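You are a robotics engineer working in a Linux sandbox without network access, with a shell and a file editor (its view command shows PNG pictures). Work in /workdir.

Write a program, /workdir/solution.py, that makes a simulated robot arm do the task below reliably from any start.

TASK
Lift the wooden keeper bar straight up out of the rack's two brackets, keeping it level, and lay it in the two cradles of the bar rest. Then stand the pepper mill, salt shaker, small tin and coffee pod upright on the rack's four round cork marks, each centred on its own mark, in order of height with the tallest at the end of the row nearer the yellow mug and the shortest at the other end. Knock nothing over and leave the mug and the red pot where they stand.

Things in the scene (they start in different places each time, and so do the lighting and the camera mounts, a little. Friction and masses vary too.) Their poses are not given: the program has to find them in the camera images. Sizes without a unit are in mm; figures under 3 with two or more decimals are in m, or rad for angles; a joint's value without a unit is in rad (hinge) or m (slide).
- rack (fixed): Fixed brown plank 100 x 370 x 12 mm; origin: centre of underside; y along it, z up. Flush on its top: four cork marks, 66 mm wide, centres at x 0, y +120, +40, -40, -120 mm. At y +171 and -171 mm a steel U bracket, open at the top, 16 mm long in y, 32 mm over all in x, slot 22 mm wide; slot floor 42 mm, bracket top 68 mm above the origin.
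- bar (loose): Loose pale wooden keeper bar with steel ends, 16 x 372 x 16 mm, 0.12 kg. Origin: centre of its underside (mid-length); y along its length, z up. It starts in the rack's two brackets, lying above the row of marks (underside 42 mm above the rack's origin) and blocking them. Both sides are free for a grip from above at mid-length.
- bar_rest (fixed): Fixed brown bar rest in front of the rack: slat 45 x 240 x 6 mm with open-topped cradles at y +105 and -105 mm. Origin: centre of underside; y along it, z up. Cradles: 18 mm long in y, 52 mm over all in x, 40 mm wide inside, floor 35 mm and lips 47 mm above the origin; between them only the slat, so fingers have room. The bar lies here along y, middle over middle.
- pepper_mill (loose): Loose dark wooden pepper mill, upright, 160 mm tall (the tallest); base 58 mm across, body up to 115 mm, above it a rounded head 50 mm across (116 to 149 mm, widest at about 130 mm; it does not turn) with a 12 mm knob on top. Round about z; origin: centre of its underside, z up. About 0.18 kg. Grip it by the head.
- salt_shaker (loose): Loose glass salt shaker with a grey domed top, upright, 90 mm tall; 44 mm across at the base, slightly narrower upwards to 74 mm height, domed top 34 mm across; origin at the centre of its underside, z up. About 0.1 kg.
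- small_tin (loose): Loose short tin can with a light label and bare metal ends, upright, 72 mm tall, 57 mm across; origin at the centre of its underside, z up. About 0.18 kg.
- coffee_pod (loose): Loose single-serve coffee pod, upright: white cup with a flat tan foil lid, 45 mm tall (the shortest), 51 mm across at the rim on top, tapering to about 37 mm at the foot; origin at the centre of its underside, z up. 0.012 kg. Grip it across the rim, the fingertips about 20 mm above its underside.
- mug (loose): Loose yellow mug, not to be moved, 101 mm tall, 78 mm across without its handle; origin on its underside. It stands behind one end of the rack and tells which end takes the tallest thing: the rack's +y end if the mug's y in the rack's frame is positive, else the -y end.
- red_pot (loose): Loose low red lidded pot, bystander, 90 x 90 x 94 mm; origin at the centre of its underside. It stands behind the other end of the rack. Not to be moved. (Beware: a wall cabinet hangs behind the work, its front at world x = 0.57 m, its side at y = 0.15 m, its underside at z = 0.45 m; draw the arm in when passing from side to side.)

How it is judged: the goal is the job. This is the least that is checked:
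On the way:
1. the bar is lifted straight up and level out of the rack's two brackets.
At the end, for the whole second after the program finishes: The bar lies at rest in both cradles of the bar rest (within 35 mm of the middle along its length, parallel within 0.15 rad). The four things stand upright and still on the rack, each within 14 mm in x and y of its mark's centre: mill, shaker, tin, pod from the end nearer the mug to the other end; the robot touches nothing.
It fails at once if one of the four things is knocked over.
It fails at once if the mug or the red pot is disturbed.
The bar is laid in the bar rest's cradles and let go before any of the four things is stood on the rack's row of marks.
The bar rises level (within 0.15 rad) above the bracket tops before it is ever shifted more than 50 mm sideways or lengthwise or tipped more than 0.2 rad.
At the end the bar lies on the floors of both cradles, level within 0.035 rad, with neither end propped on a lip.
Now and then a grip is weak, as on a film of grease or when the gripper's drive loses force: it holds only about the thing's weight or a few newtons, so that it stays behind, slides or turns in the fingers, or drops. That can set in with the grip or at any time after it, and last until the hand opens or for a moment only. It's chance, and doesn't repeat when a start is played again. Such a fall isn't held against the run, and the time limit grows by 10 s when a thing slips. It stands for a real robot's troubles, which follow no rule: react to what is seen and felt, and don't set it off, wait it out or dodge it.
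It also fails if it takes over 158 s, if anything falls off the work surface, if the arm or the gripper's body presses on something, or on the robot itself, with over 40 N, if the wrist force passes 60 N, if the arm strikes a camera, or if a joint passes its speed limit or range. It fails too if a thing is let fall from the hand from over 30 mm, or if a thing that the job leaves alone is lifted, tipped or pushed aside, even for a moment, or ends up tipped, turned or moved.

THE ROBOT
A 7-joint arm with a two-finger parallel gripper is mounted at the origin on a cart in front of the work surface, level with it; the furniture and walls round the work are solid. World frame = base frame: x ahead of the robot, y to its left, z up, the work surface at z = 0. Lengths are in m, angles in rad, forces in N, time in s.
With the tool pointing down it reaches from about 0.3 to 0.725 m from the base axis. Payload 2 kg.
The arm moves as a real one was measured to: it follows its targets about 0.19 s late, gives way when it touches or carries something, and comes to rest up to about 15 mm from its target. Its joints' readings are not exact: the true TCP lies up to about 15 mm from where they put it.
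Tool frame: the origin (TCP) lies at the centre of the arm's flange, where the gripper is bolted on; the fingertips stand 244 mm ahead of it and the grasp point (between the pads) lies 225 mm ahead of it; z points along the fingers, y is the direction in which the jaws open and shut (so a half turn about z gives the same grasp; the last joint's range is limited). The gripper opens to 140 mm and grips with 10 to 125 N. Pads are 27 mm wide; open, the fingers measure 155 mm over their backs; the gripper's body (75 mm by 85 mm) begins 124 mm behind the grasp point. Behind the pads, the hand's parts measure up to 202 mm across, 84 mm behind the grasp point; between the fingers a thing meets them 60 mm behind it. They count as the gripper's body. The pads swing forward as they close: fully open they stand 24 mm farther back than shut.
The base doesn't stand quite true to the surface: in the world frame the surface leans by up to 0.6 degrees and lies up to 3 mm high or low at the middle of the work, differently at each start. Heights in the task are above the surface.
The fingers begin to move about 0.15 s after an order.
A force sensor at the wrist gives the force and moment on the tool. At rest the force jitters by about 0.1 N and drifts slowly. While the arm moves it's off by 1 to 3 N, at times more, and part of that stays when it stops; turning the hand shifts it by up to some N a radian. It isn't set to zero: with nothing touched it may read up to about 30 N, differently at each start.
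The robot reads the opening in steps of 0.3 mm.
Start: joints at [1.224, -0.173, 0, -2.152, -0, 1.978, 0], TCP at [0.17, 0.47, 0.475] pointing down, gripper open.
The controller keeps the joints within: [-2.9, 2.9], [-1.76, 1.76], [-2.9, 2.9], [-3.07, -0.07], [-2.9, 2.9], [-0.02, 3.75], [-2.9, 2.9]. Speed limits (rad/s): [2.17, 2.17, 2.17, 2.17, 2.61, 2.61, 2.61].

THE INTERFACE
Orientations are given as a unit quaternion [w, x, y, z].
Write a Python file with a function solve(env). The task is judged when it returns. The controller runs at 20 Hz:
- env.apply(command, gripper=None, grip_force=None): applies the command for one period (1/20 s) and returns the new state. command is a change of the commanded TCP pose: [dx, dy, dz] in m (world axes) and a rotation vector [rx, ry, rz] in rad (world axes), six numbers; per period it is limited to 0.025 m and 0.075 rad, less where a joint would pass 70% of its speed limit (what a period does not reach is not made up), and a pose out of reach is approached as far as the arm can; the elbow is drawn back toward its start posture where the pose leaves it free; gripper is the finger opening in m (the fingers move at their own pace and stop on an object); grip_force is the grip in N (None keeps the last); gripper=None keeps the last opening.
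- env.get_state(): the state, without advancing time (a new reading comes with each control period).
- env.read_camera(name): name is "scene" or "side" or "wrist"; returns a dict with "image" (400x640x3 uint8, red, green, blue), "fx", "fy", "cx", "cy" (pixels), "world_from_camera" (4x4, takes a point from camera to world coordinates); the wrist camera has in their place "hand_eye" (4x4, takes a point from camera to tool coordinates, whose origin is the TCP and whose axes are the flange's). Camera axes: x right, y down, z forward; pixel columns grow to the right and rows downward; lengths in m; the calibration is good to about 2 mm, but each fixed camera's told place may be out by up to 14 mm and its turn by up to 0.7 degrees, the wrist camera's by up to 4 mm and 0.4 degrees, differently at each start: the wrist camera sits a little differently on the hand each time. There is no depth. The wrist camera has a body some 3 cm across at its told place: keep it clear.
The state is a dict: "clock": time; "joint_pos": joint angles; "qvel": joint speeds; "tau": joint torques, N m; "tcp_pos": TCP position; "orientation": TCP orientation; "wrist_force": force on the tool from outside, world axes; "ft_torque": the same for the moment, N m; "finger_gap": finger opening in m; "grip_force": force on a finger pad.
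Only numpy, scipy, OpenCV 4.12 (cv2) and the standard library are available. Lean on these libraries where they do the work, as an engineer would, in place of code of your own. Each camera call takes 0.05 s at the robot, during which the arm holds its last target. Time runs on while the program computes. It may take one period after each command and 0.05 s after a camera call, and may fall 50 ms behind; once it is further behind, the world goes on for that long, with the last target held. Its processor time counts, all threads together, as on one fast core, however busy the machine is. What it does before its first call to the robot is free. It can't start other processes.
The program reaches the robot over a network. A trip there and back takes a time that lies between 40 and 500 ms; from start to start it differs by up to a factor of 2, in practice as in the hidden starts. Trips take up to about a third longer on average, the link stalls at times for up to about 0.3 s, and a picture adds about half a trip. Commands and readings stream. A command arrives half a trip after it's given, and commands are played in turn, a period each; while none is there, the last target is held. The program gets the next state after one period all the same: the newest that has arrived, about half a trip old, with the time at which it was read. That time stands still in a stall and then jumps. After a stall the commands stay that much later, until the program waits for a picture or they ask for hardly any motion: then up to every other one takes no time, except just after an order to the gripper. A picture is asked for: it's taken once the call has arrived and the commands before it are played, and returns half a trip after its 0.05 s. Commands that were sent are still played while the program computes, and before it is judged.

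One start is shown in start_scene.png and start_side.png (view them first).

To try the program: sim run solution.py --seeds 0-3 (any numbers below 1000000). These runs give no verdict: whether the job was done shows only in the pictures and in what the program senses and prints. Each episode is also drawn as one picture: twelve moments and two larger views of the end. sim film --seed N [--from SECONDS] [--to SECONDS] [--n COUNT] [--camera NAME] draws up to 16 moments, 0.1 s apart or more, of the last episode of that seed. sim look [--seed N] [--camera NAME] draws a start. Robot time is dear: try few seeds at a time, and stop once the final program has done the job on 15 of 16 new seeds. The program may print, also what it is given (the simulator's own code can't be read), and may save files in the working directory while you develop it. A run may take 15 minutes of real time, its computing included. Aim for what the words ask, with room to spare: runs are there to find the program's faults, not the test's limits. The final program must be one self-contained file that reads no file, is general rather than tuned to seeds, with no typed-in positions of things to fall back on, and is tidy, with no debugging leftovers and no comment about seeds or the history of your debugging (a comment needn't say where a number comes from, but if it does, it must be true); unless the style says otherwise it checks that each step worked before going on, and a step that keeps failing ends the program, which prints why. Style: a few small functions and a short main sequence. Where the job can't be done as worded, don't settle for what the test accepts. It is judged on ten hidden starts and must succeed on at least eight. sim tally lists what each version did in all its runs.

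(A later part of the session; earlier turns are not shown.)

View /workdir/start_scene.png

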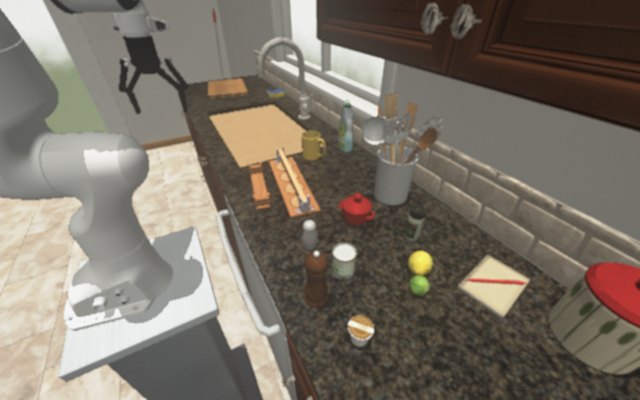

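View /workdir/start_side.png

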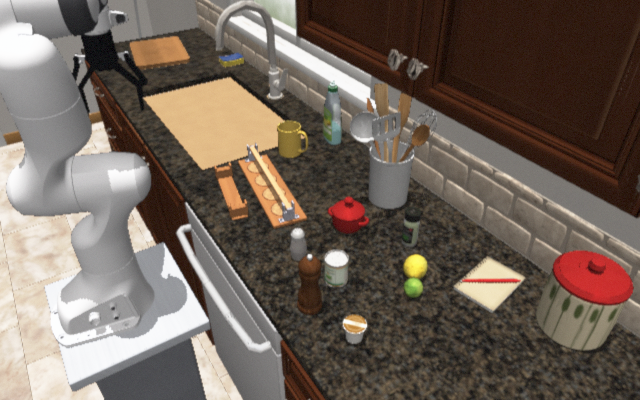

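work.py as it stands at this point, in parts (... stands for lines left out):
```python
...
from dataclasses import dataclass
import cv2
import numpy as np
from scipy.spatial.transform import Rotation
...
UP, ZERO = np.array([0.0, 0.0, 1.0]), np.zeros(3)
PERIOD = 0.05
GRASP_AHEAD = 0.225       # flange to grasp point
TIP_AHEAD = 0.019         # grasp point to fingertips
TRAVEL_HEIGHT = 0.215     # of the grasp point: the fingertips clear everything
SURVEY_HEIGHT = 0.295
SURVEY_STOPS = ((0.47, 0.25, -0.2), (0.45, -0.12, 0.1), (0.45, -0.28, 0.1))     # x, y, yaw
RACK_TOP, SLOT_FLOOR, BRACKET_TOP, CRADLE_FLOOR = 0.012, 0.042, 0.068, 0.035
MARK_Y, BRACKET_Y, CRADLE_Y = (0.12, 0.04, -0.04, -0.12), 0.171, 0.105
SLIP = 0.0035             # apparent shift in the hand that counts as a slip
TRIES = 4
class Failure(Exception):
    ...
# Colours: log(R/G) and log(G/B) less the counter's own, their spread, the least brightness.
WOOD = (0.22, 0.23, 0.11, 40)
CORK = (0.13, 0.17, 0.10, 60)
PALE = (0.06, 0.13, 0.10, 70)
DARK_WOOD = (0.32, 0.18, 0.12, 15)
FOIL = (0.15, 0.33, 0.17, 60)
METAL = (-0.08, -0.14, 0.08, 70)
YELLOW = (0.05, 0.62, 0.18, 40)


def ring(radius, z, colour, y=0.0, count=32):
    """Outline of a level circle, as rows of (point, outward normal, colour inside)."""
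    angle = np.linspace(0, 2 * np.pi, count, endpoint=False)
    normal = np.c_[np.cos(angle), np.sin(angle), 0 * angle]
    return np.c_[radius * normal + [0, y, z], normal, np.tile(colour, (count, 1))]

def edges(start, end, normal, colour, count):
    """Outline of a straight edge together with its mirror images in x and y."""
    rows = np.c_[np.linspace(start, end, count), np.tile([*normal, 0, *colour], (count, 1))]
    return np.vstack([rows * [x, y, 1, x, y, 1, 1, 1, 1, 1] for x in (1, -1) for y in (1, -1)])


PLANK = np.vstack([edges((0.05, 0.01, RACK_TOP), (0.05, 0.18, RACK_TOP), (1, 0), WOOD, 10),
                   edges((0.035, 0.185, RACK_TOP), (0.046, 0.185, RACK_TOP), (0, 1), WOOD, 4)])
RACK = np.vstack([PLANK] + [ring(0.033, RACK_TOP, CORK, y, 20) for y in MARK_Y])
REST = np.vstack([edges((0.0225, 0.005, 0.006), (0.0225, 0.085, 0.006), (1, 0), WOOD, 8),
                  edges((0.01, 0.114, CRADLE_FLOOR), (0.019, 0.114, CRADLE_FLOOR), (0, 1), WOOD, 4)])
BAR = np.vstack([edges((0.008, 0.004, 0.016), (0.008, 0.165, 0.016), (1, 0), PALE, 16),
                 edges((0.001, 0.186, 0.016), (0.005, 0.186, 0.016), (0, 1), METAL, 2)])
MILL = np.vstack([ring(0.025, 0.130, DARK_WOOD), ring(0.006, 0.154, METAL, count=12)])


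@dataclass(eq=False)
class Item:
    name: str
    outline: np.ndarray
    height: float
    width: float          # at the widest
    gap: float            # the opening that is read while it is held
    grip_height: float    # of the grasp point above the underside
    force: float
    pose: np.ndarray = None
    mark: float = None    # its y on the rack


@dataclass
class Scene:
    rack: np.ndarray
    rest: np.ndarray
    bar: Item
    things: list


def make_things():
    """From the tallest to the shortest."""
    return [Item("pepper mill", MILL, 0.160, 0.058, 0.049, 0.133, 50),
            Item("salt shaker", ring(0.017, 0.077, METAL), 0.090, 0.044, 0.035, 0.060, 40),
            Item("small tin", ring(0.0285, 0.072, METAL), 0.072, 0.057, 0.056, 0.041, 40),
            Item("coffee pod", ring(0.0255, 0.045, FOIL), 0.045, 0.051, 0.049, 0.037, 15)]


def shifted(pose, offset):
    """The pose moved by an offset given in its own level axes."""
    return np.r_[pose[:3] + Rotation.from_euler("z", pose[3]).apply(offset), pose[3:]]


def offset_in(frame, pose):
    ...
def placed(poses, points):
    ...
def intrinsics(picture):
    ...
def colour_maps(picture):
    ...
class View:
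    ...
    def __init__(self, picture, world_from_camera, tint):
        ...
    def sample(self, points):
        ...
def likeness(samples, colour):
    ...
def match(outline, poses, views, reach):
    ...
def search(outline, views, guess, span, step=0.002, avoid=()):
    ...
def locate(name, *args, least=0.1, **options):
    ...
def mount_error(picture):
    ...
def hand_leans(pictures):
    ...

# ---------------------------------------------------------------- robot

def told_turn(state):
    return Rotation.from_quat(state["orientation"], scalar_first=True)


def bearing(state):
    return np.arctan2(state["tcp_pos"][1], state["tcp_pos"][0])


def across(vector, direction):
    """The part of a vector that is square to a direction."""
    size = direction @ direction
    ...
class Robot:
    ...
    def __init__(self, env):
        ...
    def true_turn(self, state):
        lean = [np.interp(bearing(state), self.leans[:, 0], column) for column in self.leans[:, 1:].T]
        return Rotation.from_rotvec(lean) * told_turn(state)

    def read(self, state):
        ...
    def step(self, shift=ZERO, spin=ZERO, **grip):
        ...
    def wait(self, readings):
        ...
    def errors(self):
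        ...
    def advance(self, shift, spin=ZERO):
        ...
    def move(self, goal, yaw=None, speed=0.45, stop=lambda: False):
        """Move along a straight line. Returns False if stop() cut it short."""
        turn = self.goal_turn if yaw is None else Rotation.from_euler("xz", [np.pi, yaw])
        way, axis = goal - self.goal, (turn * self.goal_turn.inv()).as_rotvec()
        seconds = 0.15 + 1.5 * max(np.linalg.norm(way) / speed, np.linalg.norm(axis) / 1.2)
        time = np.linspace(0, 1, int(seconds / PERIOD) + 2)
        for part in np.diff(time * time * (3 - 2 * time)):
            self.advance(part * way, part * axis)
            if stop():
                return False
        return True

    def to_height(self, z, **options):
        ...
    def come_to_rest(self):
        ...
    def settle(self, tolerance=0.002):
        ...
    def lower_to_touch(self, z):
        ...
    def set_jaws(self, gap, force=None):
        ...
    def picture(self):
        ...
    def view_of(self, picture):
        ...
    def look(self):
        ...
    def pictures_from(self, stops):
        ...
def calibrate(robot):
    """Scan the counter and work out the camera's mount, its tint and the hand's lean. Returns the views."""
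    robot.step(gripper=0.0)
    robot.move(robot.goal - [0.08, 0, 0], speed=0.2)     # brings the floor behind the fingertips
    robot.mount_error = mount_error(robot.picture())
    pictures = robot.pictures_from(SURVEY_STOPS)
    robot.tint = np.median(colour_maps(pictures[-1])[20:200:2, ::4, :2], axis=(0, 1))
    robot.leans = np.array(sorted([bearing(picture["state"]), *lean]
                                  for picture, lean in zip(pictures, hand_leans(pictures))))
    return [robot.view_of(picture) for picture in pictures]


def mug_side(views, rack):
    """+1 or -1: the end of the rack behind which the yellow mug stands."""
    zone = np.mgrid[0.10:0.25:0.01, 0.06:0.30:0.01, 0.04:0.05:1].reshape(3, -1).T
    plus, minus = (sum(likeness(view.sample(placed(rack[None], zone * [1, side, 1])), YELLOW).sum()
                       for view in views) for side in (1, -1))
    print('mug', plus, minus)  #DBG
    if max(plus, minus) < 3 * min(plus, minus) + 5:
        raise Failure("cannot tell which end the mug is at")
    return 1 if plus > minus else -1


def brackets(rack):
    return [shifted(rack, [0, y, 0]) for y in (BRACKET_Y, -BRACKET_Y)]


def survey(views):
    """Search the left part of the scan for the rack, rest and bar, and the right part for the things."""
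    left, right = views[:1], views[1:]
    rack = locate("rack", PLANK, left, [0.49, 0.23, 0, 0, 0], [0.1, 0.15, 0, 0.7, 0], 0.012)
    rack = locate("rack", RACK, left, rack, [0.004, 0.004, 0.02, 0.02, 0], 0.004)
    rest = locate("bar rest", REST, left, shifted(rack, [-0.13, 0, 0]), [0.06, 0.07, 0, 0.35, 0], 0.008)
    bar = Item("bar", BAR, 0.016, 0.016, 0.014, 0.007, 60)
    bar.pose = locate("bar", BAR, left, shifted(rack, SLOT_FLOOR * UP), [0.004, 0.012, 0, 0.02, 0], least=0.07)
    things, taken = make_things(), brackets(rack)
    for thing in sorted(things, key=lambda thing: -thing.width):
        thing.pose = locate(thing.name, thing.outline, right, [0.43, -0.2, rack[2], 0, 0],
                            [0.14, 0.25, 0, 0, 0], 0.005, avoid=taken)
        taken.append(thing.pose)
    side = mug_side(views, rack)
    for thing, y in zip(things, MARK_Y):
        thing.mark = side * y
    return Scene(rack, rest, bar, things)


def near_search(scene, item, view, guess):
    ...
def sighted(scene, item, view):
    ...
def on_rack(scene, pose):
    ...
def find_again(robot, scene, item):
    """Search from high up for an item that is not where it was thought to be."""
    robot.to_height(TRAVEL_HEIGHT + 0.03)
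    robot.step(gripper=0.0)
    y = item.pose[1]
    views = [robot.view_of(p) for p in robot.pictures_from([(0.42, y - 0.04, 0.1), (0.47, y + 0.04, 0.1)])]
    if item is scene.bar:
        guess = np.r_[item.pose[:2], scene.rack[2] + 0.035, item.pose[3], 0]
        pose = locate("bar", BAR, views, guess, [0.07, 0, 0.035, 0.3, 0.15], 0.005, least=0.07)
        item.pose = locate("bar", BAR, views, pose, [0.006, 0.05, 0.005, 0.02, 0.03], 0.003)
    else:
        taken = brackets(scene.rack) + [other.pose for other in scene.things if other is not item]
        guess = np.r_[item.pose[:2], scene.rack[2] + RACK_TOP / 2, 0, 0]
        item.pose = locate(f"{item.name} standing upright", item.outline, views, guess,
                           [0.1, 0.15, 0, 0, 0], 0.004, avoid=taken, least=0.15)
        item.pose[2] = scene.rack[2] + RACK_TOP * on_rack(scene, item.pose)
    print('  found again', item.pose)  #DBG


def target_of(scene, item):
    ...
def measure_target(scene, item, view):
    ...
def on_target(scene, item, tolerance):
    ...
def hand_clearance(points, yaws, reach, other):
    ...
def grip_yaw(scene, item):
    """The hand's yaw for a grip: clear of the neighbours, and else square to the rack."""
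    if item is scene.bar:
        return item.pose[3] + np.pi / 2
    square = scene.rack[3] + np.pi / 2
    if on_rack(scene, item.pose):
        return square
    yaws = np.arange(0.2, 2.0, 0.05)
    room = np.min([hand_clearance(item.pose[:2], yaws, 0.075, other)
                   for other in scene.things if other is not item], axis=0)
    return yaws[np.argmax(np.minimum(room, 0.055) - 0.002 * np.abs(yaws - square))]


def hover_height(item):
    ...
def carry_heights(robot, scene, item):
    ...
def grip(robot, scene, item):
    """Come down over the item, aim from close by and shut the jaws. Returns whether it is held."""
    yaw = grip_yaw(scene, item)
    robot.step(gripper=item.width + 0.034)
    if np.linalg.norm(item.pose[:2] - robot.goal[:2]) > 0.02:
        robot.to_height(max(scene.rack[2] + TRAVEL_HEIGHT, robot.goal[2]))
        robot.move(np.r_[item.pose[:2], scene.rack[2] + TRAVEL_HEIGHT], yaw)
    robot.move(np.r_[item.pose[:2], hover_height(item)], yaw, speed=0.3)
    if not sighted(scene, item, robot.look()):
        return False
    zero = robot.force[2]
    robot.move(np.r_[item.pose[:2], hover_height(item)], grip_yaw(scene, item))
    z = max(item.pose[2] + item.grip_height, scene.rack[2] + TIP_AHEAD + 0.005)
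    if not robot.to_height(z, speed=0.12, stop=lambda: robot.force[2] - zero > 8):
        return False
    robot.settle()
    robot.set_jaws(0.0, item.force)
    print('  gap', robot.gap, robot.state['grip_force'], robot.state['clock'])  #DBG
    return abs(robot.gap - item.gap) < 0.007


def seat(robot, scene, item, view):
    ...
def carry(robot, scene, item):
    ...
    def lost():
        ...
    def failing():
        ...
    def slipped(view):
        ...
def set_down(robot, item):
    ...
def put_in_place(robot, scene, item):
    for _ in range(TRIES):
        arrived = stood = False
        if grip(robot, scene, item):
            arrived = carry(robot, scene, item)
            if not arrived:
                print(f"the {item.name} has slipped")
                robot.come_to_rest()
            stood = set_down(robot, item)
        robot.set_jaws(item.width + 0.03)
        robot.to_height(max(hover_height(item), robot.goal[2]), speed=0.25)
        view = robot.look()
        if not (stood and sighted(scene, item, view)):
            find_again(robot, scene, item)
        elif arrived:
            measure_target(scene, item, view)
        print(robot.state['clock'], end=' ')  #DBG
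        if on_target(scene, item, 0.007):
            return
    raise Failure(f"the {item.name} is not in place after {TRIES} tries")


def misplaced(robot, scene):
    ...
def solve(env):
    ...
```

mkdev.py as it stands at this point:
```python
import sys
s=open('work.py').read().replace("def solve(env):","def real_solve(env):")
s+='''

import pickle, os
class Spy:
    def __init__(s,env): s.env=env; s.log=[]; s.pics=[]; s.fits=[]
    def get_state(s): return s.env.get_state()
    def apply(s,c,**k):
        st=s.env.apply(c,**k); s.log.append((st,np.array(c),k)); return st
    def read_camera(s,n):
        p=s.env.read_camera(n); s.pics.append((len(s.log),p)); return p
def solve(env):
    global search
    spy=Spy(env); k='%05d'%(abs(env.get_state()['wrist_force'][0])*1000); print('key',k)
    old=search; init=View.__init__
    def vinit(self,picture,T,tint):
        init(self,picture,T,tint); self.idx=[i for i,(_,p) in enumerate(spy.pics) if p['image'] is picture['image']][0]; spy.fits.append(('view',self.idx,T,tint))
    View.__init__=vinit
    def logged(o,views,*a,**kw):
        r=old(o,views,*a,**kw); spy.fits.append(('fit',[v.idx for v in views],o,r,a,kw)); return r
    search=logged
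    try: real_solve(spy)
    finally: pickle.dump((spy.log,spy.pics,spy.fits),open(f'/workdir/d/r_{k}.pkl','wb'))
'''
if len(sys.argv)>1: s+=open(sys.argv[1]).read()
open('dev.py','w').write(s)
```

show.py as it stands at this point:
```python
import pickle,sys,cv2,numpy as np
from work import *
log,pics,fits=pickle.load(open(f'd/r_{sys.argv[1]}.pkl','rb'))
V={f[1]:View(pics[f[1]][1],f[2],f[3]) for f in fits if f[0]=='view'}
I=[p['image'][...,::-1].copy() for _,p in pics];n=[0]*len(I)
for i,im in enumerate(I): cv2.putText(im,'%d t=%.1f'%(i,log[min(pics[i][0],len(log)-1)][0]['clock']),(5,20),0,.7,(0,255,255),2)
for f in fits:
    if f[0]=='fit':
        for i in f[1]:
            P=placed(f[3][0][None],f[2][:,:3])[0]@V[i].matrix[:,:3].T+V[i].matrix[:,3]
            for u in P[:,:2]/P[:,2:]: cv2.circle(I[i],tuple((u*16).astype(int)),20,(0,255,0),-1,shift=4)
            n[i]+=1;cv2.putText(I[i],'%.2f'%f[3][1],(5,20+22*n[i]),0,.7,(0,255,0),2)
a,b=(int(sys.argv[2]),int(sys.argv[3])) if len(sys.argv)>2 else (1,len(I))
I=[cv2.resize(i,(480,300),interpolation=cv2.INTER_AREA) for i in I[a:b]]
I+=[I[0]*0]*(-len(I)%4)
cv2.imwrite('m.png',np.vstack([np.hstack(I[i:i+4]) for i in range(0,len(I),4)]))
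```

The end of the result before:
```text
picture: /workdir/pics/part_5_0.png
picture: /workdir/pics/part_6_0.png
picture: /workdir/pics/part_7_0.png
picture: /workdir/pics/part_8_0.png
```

```bash
cd /workdir; sim film --seed 0 --from 27.5 --to 30.5 --n 12 --camera side; python3 -c "
import cv2
im=cv2.imread('pics/part_9_0.png');h,w=im.shape[0]//4,im.shape[1]//3
import numpy as np
T=[cv2.resize(im[r*h+h//4:r*h+h*9//10,c*w+w*35//100:c*w+w*75//100],None,fx=2.5,fy=2.5,interpolation=cv2.INTER_CUBIC) for r in range(4) for c in range(3)]
cv2.imwrite('m.png',np.vstack([np.hstack(T[i:i+4]) for i in (0,4,8)]))"
```

View /workdir/m.png

```text
picture: /workdir/pics/part_9_0.png
```

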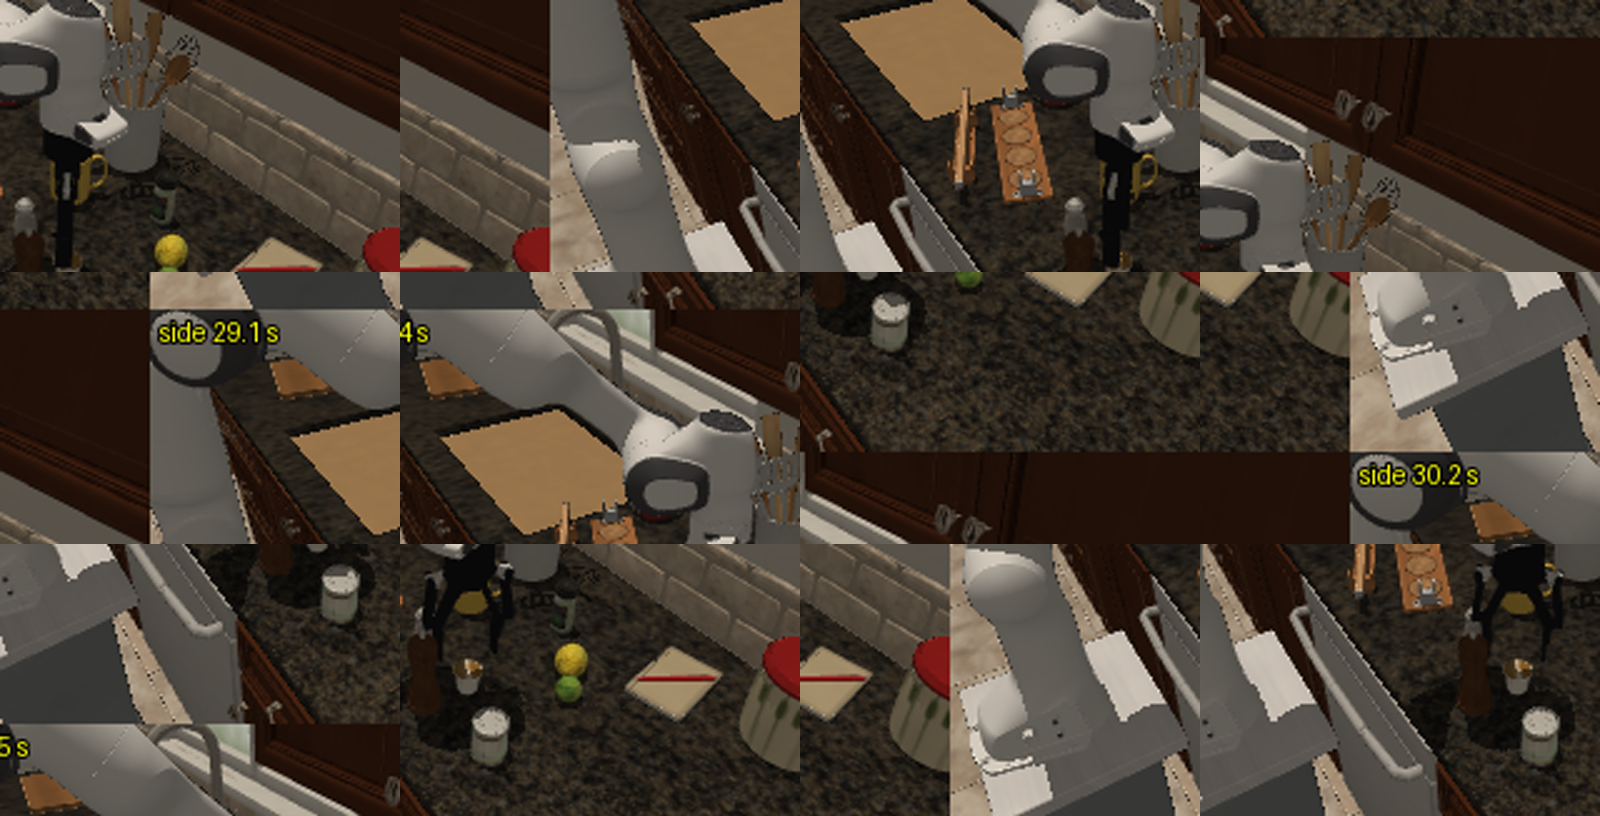

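View /workdir/pics/part_9_0.png

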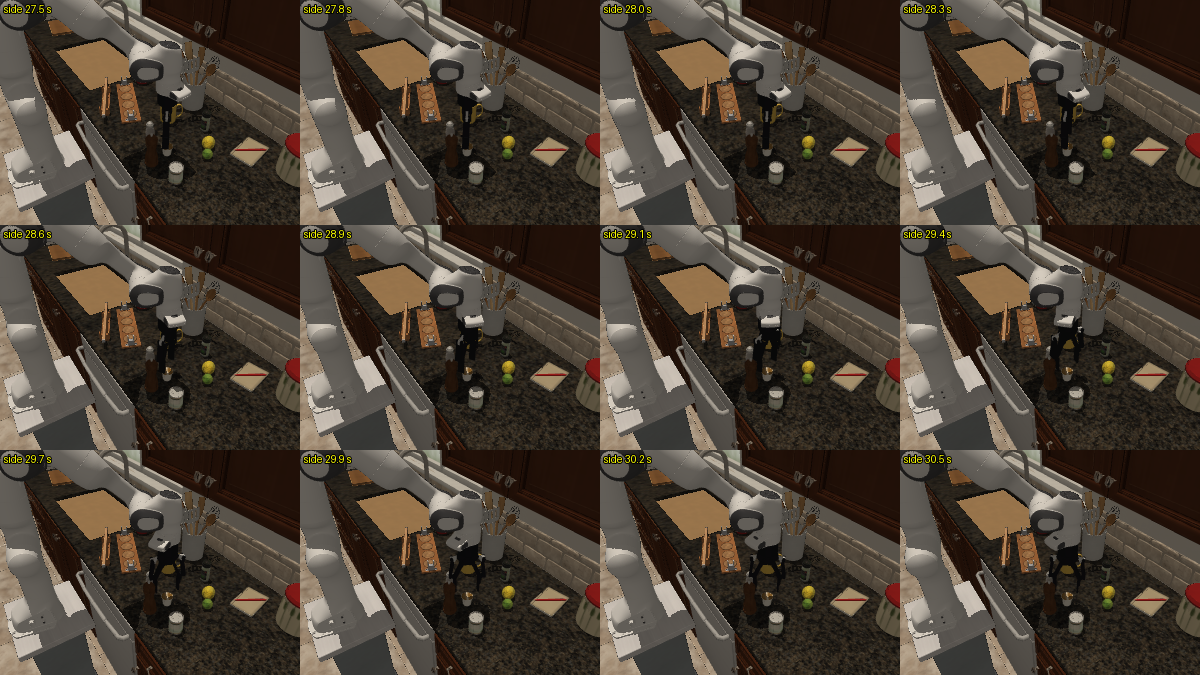

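```bash
cd /workdir; python3 -c "
import cv2,numpy as np
A=[cv2.imread(f'pics/part_{i}_0.png') for i in (5,6)];print(A[0].shape)
B=cv2.imread('pics/part_7_0.png');print(B.shape)
h,w=A[0].shape[:2]
cv2.imwrite('m.png',np.vstack([np.hstack(A)[:, :1200] if w<=600 else np.hstack([a[:,:600] for a in A]),B]))"
```

View /workdir/m.png

```text
(450, 1200, 3)
(900, 1200, 3)
```

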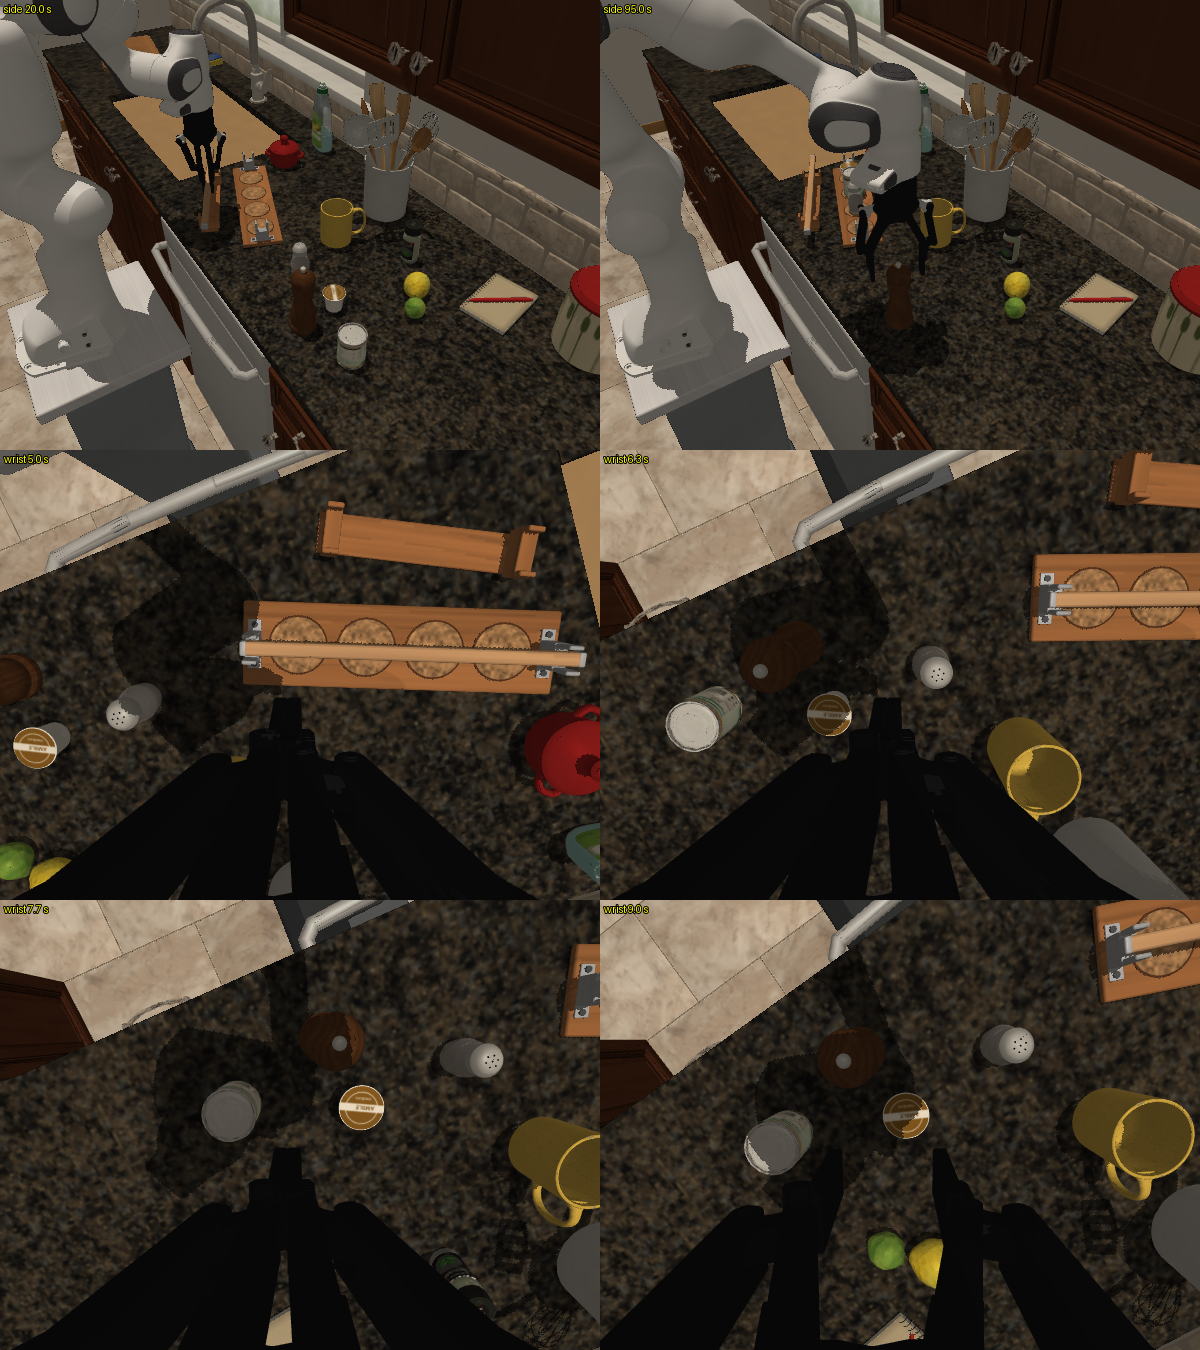

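```bash
cd /workdir; cat > crop.sh <<'E'
#!/bin/bash
# seed from to camera x0 x1 y0 y1 (fractions)
f=$(sim film --seed $1 --from $2 --to $3 --n 16 --camera $4 | awk '{print $2}')
python3 -c "
import cv2,numpy as np
im=cv2.imread('$f');h,w=225,300
T=[]
for r in range(im.shape[0]//h):
  for c in range(4):
    t=im[r*h:r*h+h,c*w:c*w+w];k=cv2.resize(t[int(h*$7):int(h*$8),int(w*$5):int(w*$6)],(400,400),interpolation=cv2.INTER_CUBIC);k=cv2.convertScaleAbs(k,alpha=1.7);k[:16,:90]=t[:16,:90];T.append(k)
cv2.imwrite('m.png',np.vstack([np.hstack(T[i:i+4]) for i in range(0,len(T),4)]))"
E
chmod +x crop.sh; ./crop.sh 0 26 48.5 side .4 .67 .45 .81
```

View /workdir/m.png

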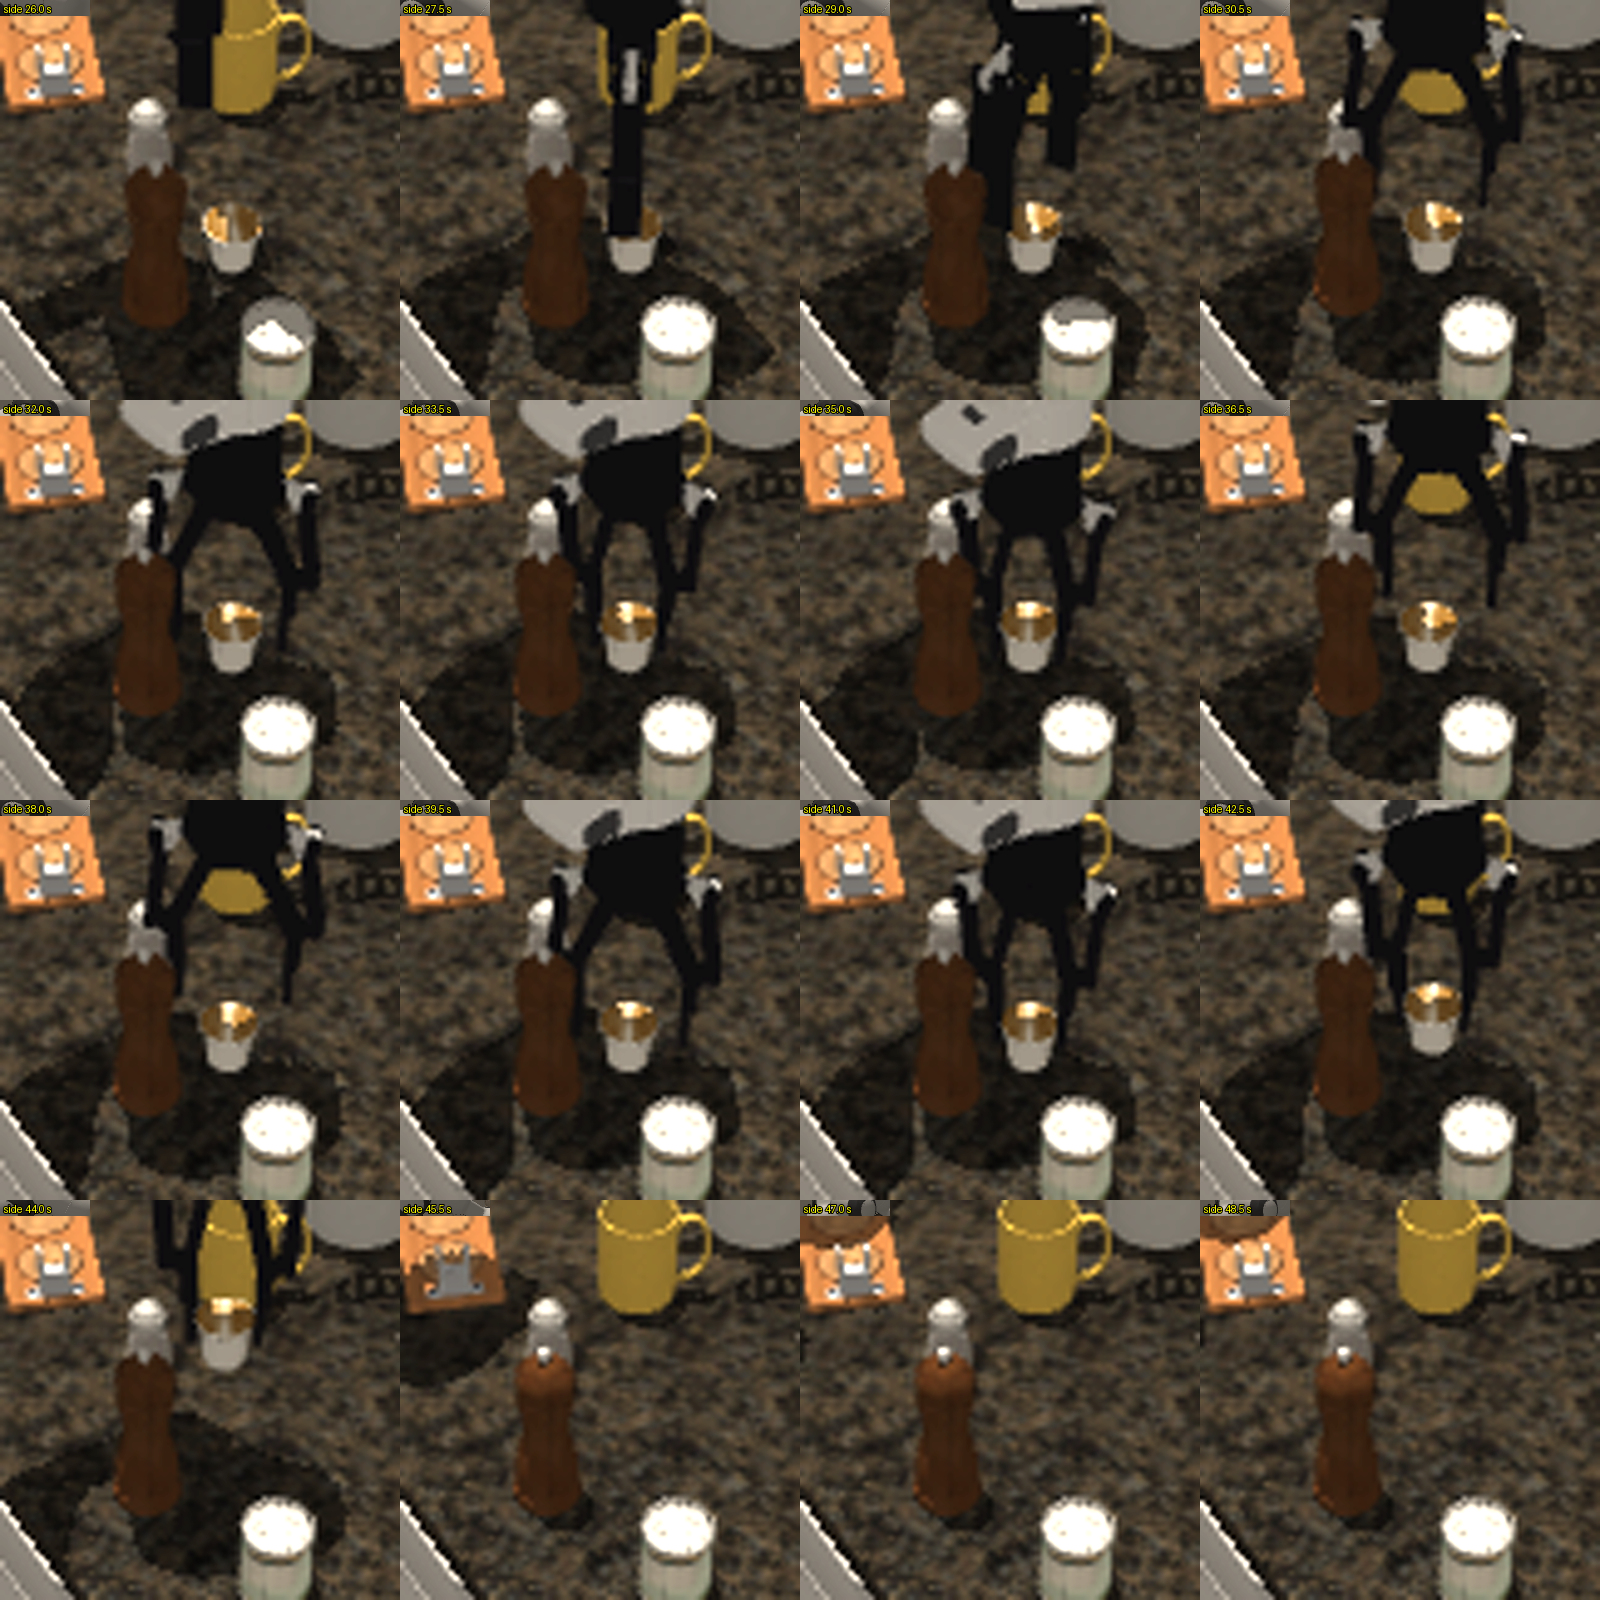

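```bash
cd /workdir; python3 - <<'E'
s=open('work.py').read()
def rep(a,b):
    global s
    assert s.count(a)==1,(s.count(a),a)
    s=s.replace(a,b)
rep("YELLOW = (0.05, 0.62, 0.18, 40)\n","YELLOW = (0.05, 0.62, 0.18, 40)\nRED = (1.1, -0.1, 0.45, 30)\n")
rep('''@dataclass(eq=False)
class Item:
    name: str
    outline: np.ndarray
    height: float
    width: float          # at the widest
    gap: float            # the opening that is read while it is held
    grip_height: float    # of the grasp point above the underside
    force: float
    pose: np.ndarray = None
    mark: float = None    # its y on the rack
''','''@dataclass(eq=False)
class Item:
    name: str
    height: float
    width: float                  # at the widest
    outline: np.ndarray = None
    gap: float = None             # the opening that is read while it is held
    grip_height: float = None     # of the grasp point above the underside
    force: float = None
    pose: np.ndarray = None
    mark: float = None            # its y on the rack
''')
rep("    things: list\n","""    things: list
    bystanders: list

    def others(self, item):
        return [other for other in self.things + self.bystanders if other is not item]
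""")
a=s.index('    return [Item("pepper');b=s.index("def shifted")
s=s[:a]+'''    return [Item("pepper mill", 0.160, 0.058, MILL, 0.047, 0.133, 50),
            Item("salt shaker", 0.090, 0.044, ring(0.017, 0.077, METAL), 0.034, 0.060, 40),
            Item("small tin", 0.072, 0.057, ring(0.0285, 0.072, METAL), 0.056, 0.041, 40),
            Item("coffee pod", 0.045, 0.051, ring(0.0255, 0.045, FOIL), 0.049, 0.037, 15)]


'''+s[b:]
rep('Item("bar", BAR, 0.016, 0.016,','Item("bar", 0.016, 0.016, BAR,')
a=s.index('def mug_side');b=s.index("def brackets")
s=s[:a]+'''def bystander(name, colour, views, rack):
    """The mug or the pot, placed roughly: at the middle of its colour behind one end of the rack."""
    zone = np.mgrid[0.08:0.26:0.01, 0.06:0.32:0.01, 0.05:0.06:1].reshape(3, -1).T
    zones = [placed(rack[None], zone * [1, side, 1]) for side in (1, -1)]
    weights = [sum(likeness(view.sample(points), colour)[0] ** 2 for view in views) for points in zones]
    less, more = np.argsort(np.sum(weights, axis=1))
    print(name, np.sum(weights, axis=1), np.average(zones[more][0], 0, weights[more]))  #DBG
    if weights[more].sum() < 3 * weights[less].sum() + 2:
        raise Failure(f"cannot tell which end the {name} is at")
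    x, y, _ = np.average(zones[more][0], 0, weights[more])
    return Item(name, 0.101, 0.12, pose=np.array([x, y, rack[2], 0, 0]))


'''+s[b:]
rep('''    side = mug_side(views, rack)
''','''    mug, pot = bystander("mug", YELLOW, views, rack), bystander("red pot", RED, views, rack)
    side = np.sign(offset_in(rack, mug.pose)[1])
''')
rep("Scene(rack, rest, bar, things)","Scene(rack, rest, bar, things, [mug, pot])")
rep("[other.pose for other in scene.things if other is not item]","[other.pose for other in scene.others(item)]")
rep('''    room = np.min([hand_clearance(item.pose[:2], yaws, 0.075, other)
                   for other in scene.things if other is not item], axis=0)
    return yaws[np.argmax(np.minimum(room, 0.055) - 0.002 * np.abs(yaws - square))]
''','''    room = np.full_like(yaws, 0.05)
    for other in scene.others(item):
        finger = np.interp(other.height - item.grip_height, [0.02, 0.055], [0.012, 0.036])     # up to the knuckle
        room = np.minimum(room, hand_clearance(item.pose[:2], yaws, item.width / 2 + PLAY + finger, other))
    print('  room', room.max())  #DBG
    return yaws[np.argmax(room - 0.003 * np.abs(yaws - square))]
''')
rep('''for other in scene.things if other is not item
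            and hand_clearance''','''for other in scene.others(item)
            if hand_clearance''')
rep("robot.step(gripper=item.width + 0.034)","robot.step(gripper=item.width + 2 * PLAY)")
rep("robot.set_jaws(item.width + 0.03)","robot.set_jaws(item.width + 2 * PLAY)")
rep("SLIP = ","PLAY = 0.015              # between an open pad and the item\nSLIP = ")
rep("> 0.02:\n        robot.to_height(max(","> 0.02 or abs(yaw - robot.yaw) > 0.1:\n        robot.to_height(max(")
rep("robot.move(np.r_[item.pose[:2], hover_height(item)], grip_yaw(scene, item))","robot.move(np.r_[item.pose[:2], hover_height(item)], item.pose[3] + SQUARE if item is scene.bar else yaw)")
rep('''        seconds = 0.15 + 1.5 * max(np.linalg.norm(way) / speed, np.linalg.norm(axis) / 1.2)
''','''        last_joint = abs(axis[2] - bearing(goal) + bearing(self.goal))
        seconds = 0.15 + 1.5 * max(np.linalg.norm(way) / speed, np.linalg.norm(axis) / 1.2, last_joint / 1.5)
''')
rep('''def bearing(state):
    return np.arctan2(state["tcp_pos"][1], state["tcp_pos"][0])''','''def bearing(point):
    return np.arctan2(point[1], point[0])''')
rep("np.interp(bearing(state),",'np.interp(bearing(state["tcp_pos"]),')
rep('bearing(picture["state"])','bearing(picture["state"]["tcp_pos"])')
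open('work.py','w').write(s)
s=open('mkdev.py').read()
s=s.replace("    finally: pickle.dump((spy.log,spy.pics,spy.fits)","""    finally:
        used={f[1] for f in spy.fits if f[0]=='view'}|{0}
        spy.pics=[(j,dict(p,image=cv2.imencode('.jpg',p['image'],[1,97])[1] if i in used else None)) for i,(j,p) in enumerate(spy.pics)]
        pickle.dump((spy.log,spy.pics,spy.fits)""")
open('mkdev.py','w').write(s)
s=open('show.py').read()
s=s.replace("V={f[1]","for _,p in pics: p['image']=np.zeros((400,640,3),'u1') if p['image'] is None else cv2.imdecode(p['image'],1)\nV={f[1]").replace("for i in I[a:b]]","for k,i in enumerate(I) if k in V and a<=log[min(pics[k][0],len(log)-1)][0]['clock']<b]").replace("(1,len(I))","(0,999)")
open('show.py','w').write(s)
E
python3 mkdev.py; sim run dev.py --seeds 1-6 > o1.txt; grep -v -e '  seat' -e '  sighted' -e '  touch' -e '  gap' o1.txt
```

```text
seed 1: ran (103.58 s, 0.57 s of it while the program computed)
  peaks (forces smoothed over 0.04 s; joint_speed as a share of its limit): {'wrist_N': 7.62, 'joint_speed': 0.52}
  printed:
    key 02073
    mug [16.6279  0.0074] [0.678  0.3544 0.0525]
    red pot [  0.0085 141.4756] [ 0.6109 -0.0394  0.0525]
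    [ 0.0269 -0.0037  0.017   0.0038  0.0123  0.0125] [-0.0014 -0.0009  0.    ] [ 0.5059  0.2323  0.0025 -0.1236  0.    ]
    25.1 bar off by [ 0.0034  0.0019 -0.    ] [0.0066 0.    ]
      room 0.05
    42.8833 pepper mill off by [-0.0034 -0.0026  0.    ] [-0.002  0.   ]
      room 0.05
    61.75 salt shaker off by [ 0.0018 -0.0011  0.    ] [-0.002  0.   ]
      room 0.05
    82.0417 small tin off by [-0.0004 -0.0014  0.    ] [0. 0.]
      room 0.05
    99.8917 coffee pod off by [0.0038 0.001  0.    ] [-0.002  0.   ]
    bar off by [ 0.0038  0.0042 -0.    ] [0.0051 0.    ]
    pepper mill off by [-0.0026 -0.0013  0.    ] [-0.002  0.   ]
    salt shaker off by [ 0.0012 -0.0004  0.    ] [0.002 0.   ]
    small tin off by [-0.0001 -0.0011  0.    ] [0.0041 0.    ]
    coffee pod off by [ 0.0047 -0.0011  0.    ] [0.0041 0.    ]
    done
seed 2: ran (97.59 s, 0.57 s of it while the program computed)
  peaks (forces smoothed over 0.04 s; joint_speed as a share of its limit): {'wrist_N': 6.75, 'joint_speed': 0.52}
  printed:
    key 00544
    mug [20.5505  0.0168] [0.6846 0.3679 0.0525]
    red pot [  0.0012 171.0388] [ 0.6045 -0.0597  0.0525]
    [0.0134 0.0057 0.0096 0.0148 0.0005 0.0241] [-0.002   0.0021  0.    ] [ 0.4935  0.2017  0.0025 -0.3858  0.    ]
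    24.825 bar off by [ 0.0015 -0.0007  0.    ] [-0.0054  0.    ]
      room 0.05
    43.325 pepper mill off by [-0.0002 -0.004   0.    ] [0. 0.]
      room 0.05
    59.525 salt shaker off by [ 0.0006 -0.006   0.    ] [0. 0.]
      room 0.0449710649167443
    77.2167 small tin off by [-0.0001 -0.0057  0.    ] [-0.002  0.   ]
      room 0.05
    93.85 coffee pod off by [-0.001  -0.0034  0.    ] [-0.0041  0.    ]
    bar off by [0.0018 0.0053 0.    ] [-0.0009  0.    ]
    pepper mill off by [-0.     -0.0029  0.    ] [0. 0.]
    salt shaker off by [ 0.0007 -0.0056  0.    ] [0.0041 0.    ]
    small tin off by [-0.0005 -0.0051  0.    ] [0.0061 0.    ]
    coffee pod off by [-0.0005 -0.0033  0.    ] [0.0061 0.    ]
    done
seed 3: ran (94.73 s, 0.62 s of it while the program computed)
  peaks (forces smoothed over 0.04 s; joint_speed as a share of its limit): {'wrist_N': 7.37, 'joint_speed': 0.51}
  printed:
    key 06599
    mug [14.1702  0.0131] [0.6556 0.3514 0.0525]
    red pot [  0.0023 166.4632] [ 0.5909 -0.0488  0.0525]
    [0.0258 0.0121 0.0186 0.0214 0.0075 0.0361] [0.0005 0.0016 0.    ] [ 0.4825  0.201   0.0025 -0.2331  0.    ]
    24.0417 bar off by [ 0.0028 -0.0011  0.    ] [0.0039 0.    ]
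      room 0.05
    40.6417 pepper mill off by [ 0.0014 -0.0038  0.    ] [-0.002  0.   ]
      room 0.05
    56.5583 salt shaker off by [ 0.0001 -0.0028  0.    ] [-0.002  0.   ]
      room 0.05
    75.0333 small tin off by [ 0.0014 -0.0023  0.    ] [-0.002  0.   ]
      room 0.05
    90.875 coffee pod off by [-0.0018 -0.0015  0.    ] [0.0041 0.    ]
    bar off by [0.0027 0.0049 0.    ] [0.0051 0.    ]
    pepper mill off by [ 0.0017 -0.003   0.    ] [-0.002  0.   ]
    salt shaker off by [ 0.0004 -0.0031  0.    ] [0.002 0.   ]
    small tin off by [ 0.0018 -0.0026  0.    ] [0.002 0.   ]
    coffee pod off by [ 0.0015 -0.0041  0.    ] [0.0061 0.    ]
    done
seed 4: ran (45.38 s, 3.26 s of it while the program computed)
  peaks (forces smoothed over 0.04 s; joint_speed as a share of its limit): {'wrist_N': 20.71, 'joint_speed': 0.52}
  printed:
    key 16453
    mug [ 0.0022 73.694 ] [ 0.628  -0.0281  0.0512]
    red pot [29.5363  0.0084] [0.6909 0.3733 0.0512]
    [ 0.0265 -0.0027  0.023   0.0054  0.0081  0.0162] [0.0024 0.0016 0.    ] [ 0.5162  0.2118  0.0013 -0.3811  0.    ]
      found again [ 0.5164  0.211   0.035  -0.3885 -0.0571]
    18.6167 bar off by [ 0.117  -0.0022 -0.0013] [-0.0074 -0.0571]
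      found again [ 0.5158  0.2096  0.0355 -0.3848 -0.0302]
    25.5083 bar off by [ 0.117  -0.0037 -0.0008] [-0.0037 -0.0302]
      found again [ 0.5174  0.2121  0.0373 -0.3851 -0.0386]
    34.1917 bar off by [ 0.1176 -0.0008  0.0011] [-0.004  -0.0386]
      found again [ 0.5185  0.2108  0.033  -0.3871 -0.0496]
    43.175 bar off by [ 0.119  -0.0016 -0.0033] [-0.006  -0.0496]
    stopped: the bar is not in place after 4 tries
seed 5: ran (140.58 s, 0.63 s of it while the program computed)
  peaks (forces smoothed over 0.04 s; joint_speed as a share of its limit): {'wrist_N': 11.19, 'joint_speed': 0.52}
  printed:
    key 03187
    mug [ 0.0018 70.256 ] [ 0.5998 -0.0463  0.0525]
    red pot [20.4526  0.0061] [0.6698 0.3539 0.0525]
    [ 0.0161  0.0047  0.0087  0.0116 -0.0005  0.0224] [0.0043 0.0022 0.    ] [ 0.5081  0.2207  0.0025 -0.3264  0.    ]
    25.7333 bar off by [ 0.002  -0.0007  0.    ] [-0.0054  0.    ]
      room 0.05
    the coffee pod has slipped
    40.6083 coffee pod off by [ 0.0371 -0.426  -0.012 ] [0.3264 0.    ]
      room 0.05
    the coffee pod has slipped
    49.2 coffee pod off by [ 0.0383 -0.4267 -0.012 ] [0.3264 0.    ]
      room 0.05
    65.025 coffee pod off by [-0.0031 -0.0073  0.    ] [0.002 0.   ]
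    78.25 coffee pod off by [-0.0017 -0.0044  0.    ] [-0.0041  0.    ]
      room 0.05
    101.0583 small tin off by [ 0.0012 -0.0053 -0.    ] [-0.002  0.   ]
      room 0.05
    119.1917 salt shaker off by [ 0.0007 -0.0059  0.    ] [0. 0.]
      room 0.05
    137.1583 pepper mill off by [ 0.0009 -0.0029  0.    ] [0.002 0.   ]
    bar off by [ 0.0022  0.0034 -0.    ] [-0.0036  0.    ]
    pepper mill off by [ 0.0016 -0.0037  0.    ] [0.0041 0.    ]
    salt shaker off by [-0.0006 -0.0065  0.    ] [0.0061 0.    ]
    small tin off by [ 0.001  -0.0055  0.    ] [0.0061 0.    ]
    coffee pod off by [-0.002  -0.0044  0.    ] [0.0041 0.    ]
    done
seed 6: ran (107.8 s, 0.57 s of it while the program computed)
  peaks (forces smoothed over 0.04 s; joint_speed as a share of its limit): {'wrist_N': 9.66, 'joint_speed': 0.51}
  printed:
    key 07283
    mug [18.8428  0.0116] [0.6741 0.3602 0.0588]
    red pot [  0.0015 180.1176] [ 0.6031 -0.0514  0.0587]
    [ 0.0257 -0.004   0.0186  0.004   0.0093  0.0174] [-0.0007  0.0028  0.    ] [ 0.5031  0.2066  0.0088 -0.2959  0.    ]
    25.4167 bar off by [0.0019 0.0038 0.    ] [0.0087 0.    ]
      room 0.05
    42.4083 pepper mill off by [ 0.0019 -0.0069  0.    ] [-0.002  0.   ]
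      room 0.05
    the salt shaker has slipped
    52.4083 salt shaker off by [ 0.0817 -0.6113 -0.012 ] [0.2939 0.    ]
      room 0.05
    68.2833 salt shaker off by [-0.0003 -0.0024 -0.    ] [-0.002  0.   ]
      room 0.05
    85.8833 small tin off by [-0.0005 -0.0039  0.    ] [-0.002  0.   ]
      room 0.05
    104.0333 coffee pod off by [0.0047 0.0011 0.    ] [0.002 0.   ]
    bar off by [0.0027 0.0072 0.    ] [0.0179 0.    ]
    pepper mill off by [ 0.0021 -0.0061  0.    ] [-0.002  0.   ]
    salt shaker off by [-0.0001 -0.0025  0.    ] [0.002 0.   ]
    small tin off by [-0.0008 -0.0035  0.    ] [0.0041 0.    ]
    coffee pod off by [0.0065 0.     0.    ] [0.0081 0.    ]
    done
seed 1 drawn, picture: /workdir/pics/film_21_1.png
seed 2 drawn, picture: /workdir/pics/film_21_2.png
seed 3 drawn, picture: /workdir/pics/film_21_3.png
seed 4 drawn, picture: /workdir/pics/film_21_4.png
seed 5 drawn, picture: /workdir/pics/film_21_5.png
seed 6 drawn, picture: /workdir/pics/film_21_6.png
6 run
```

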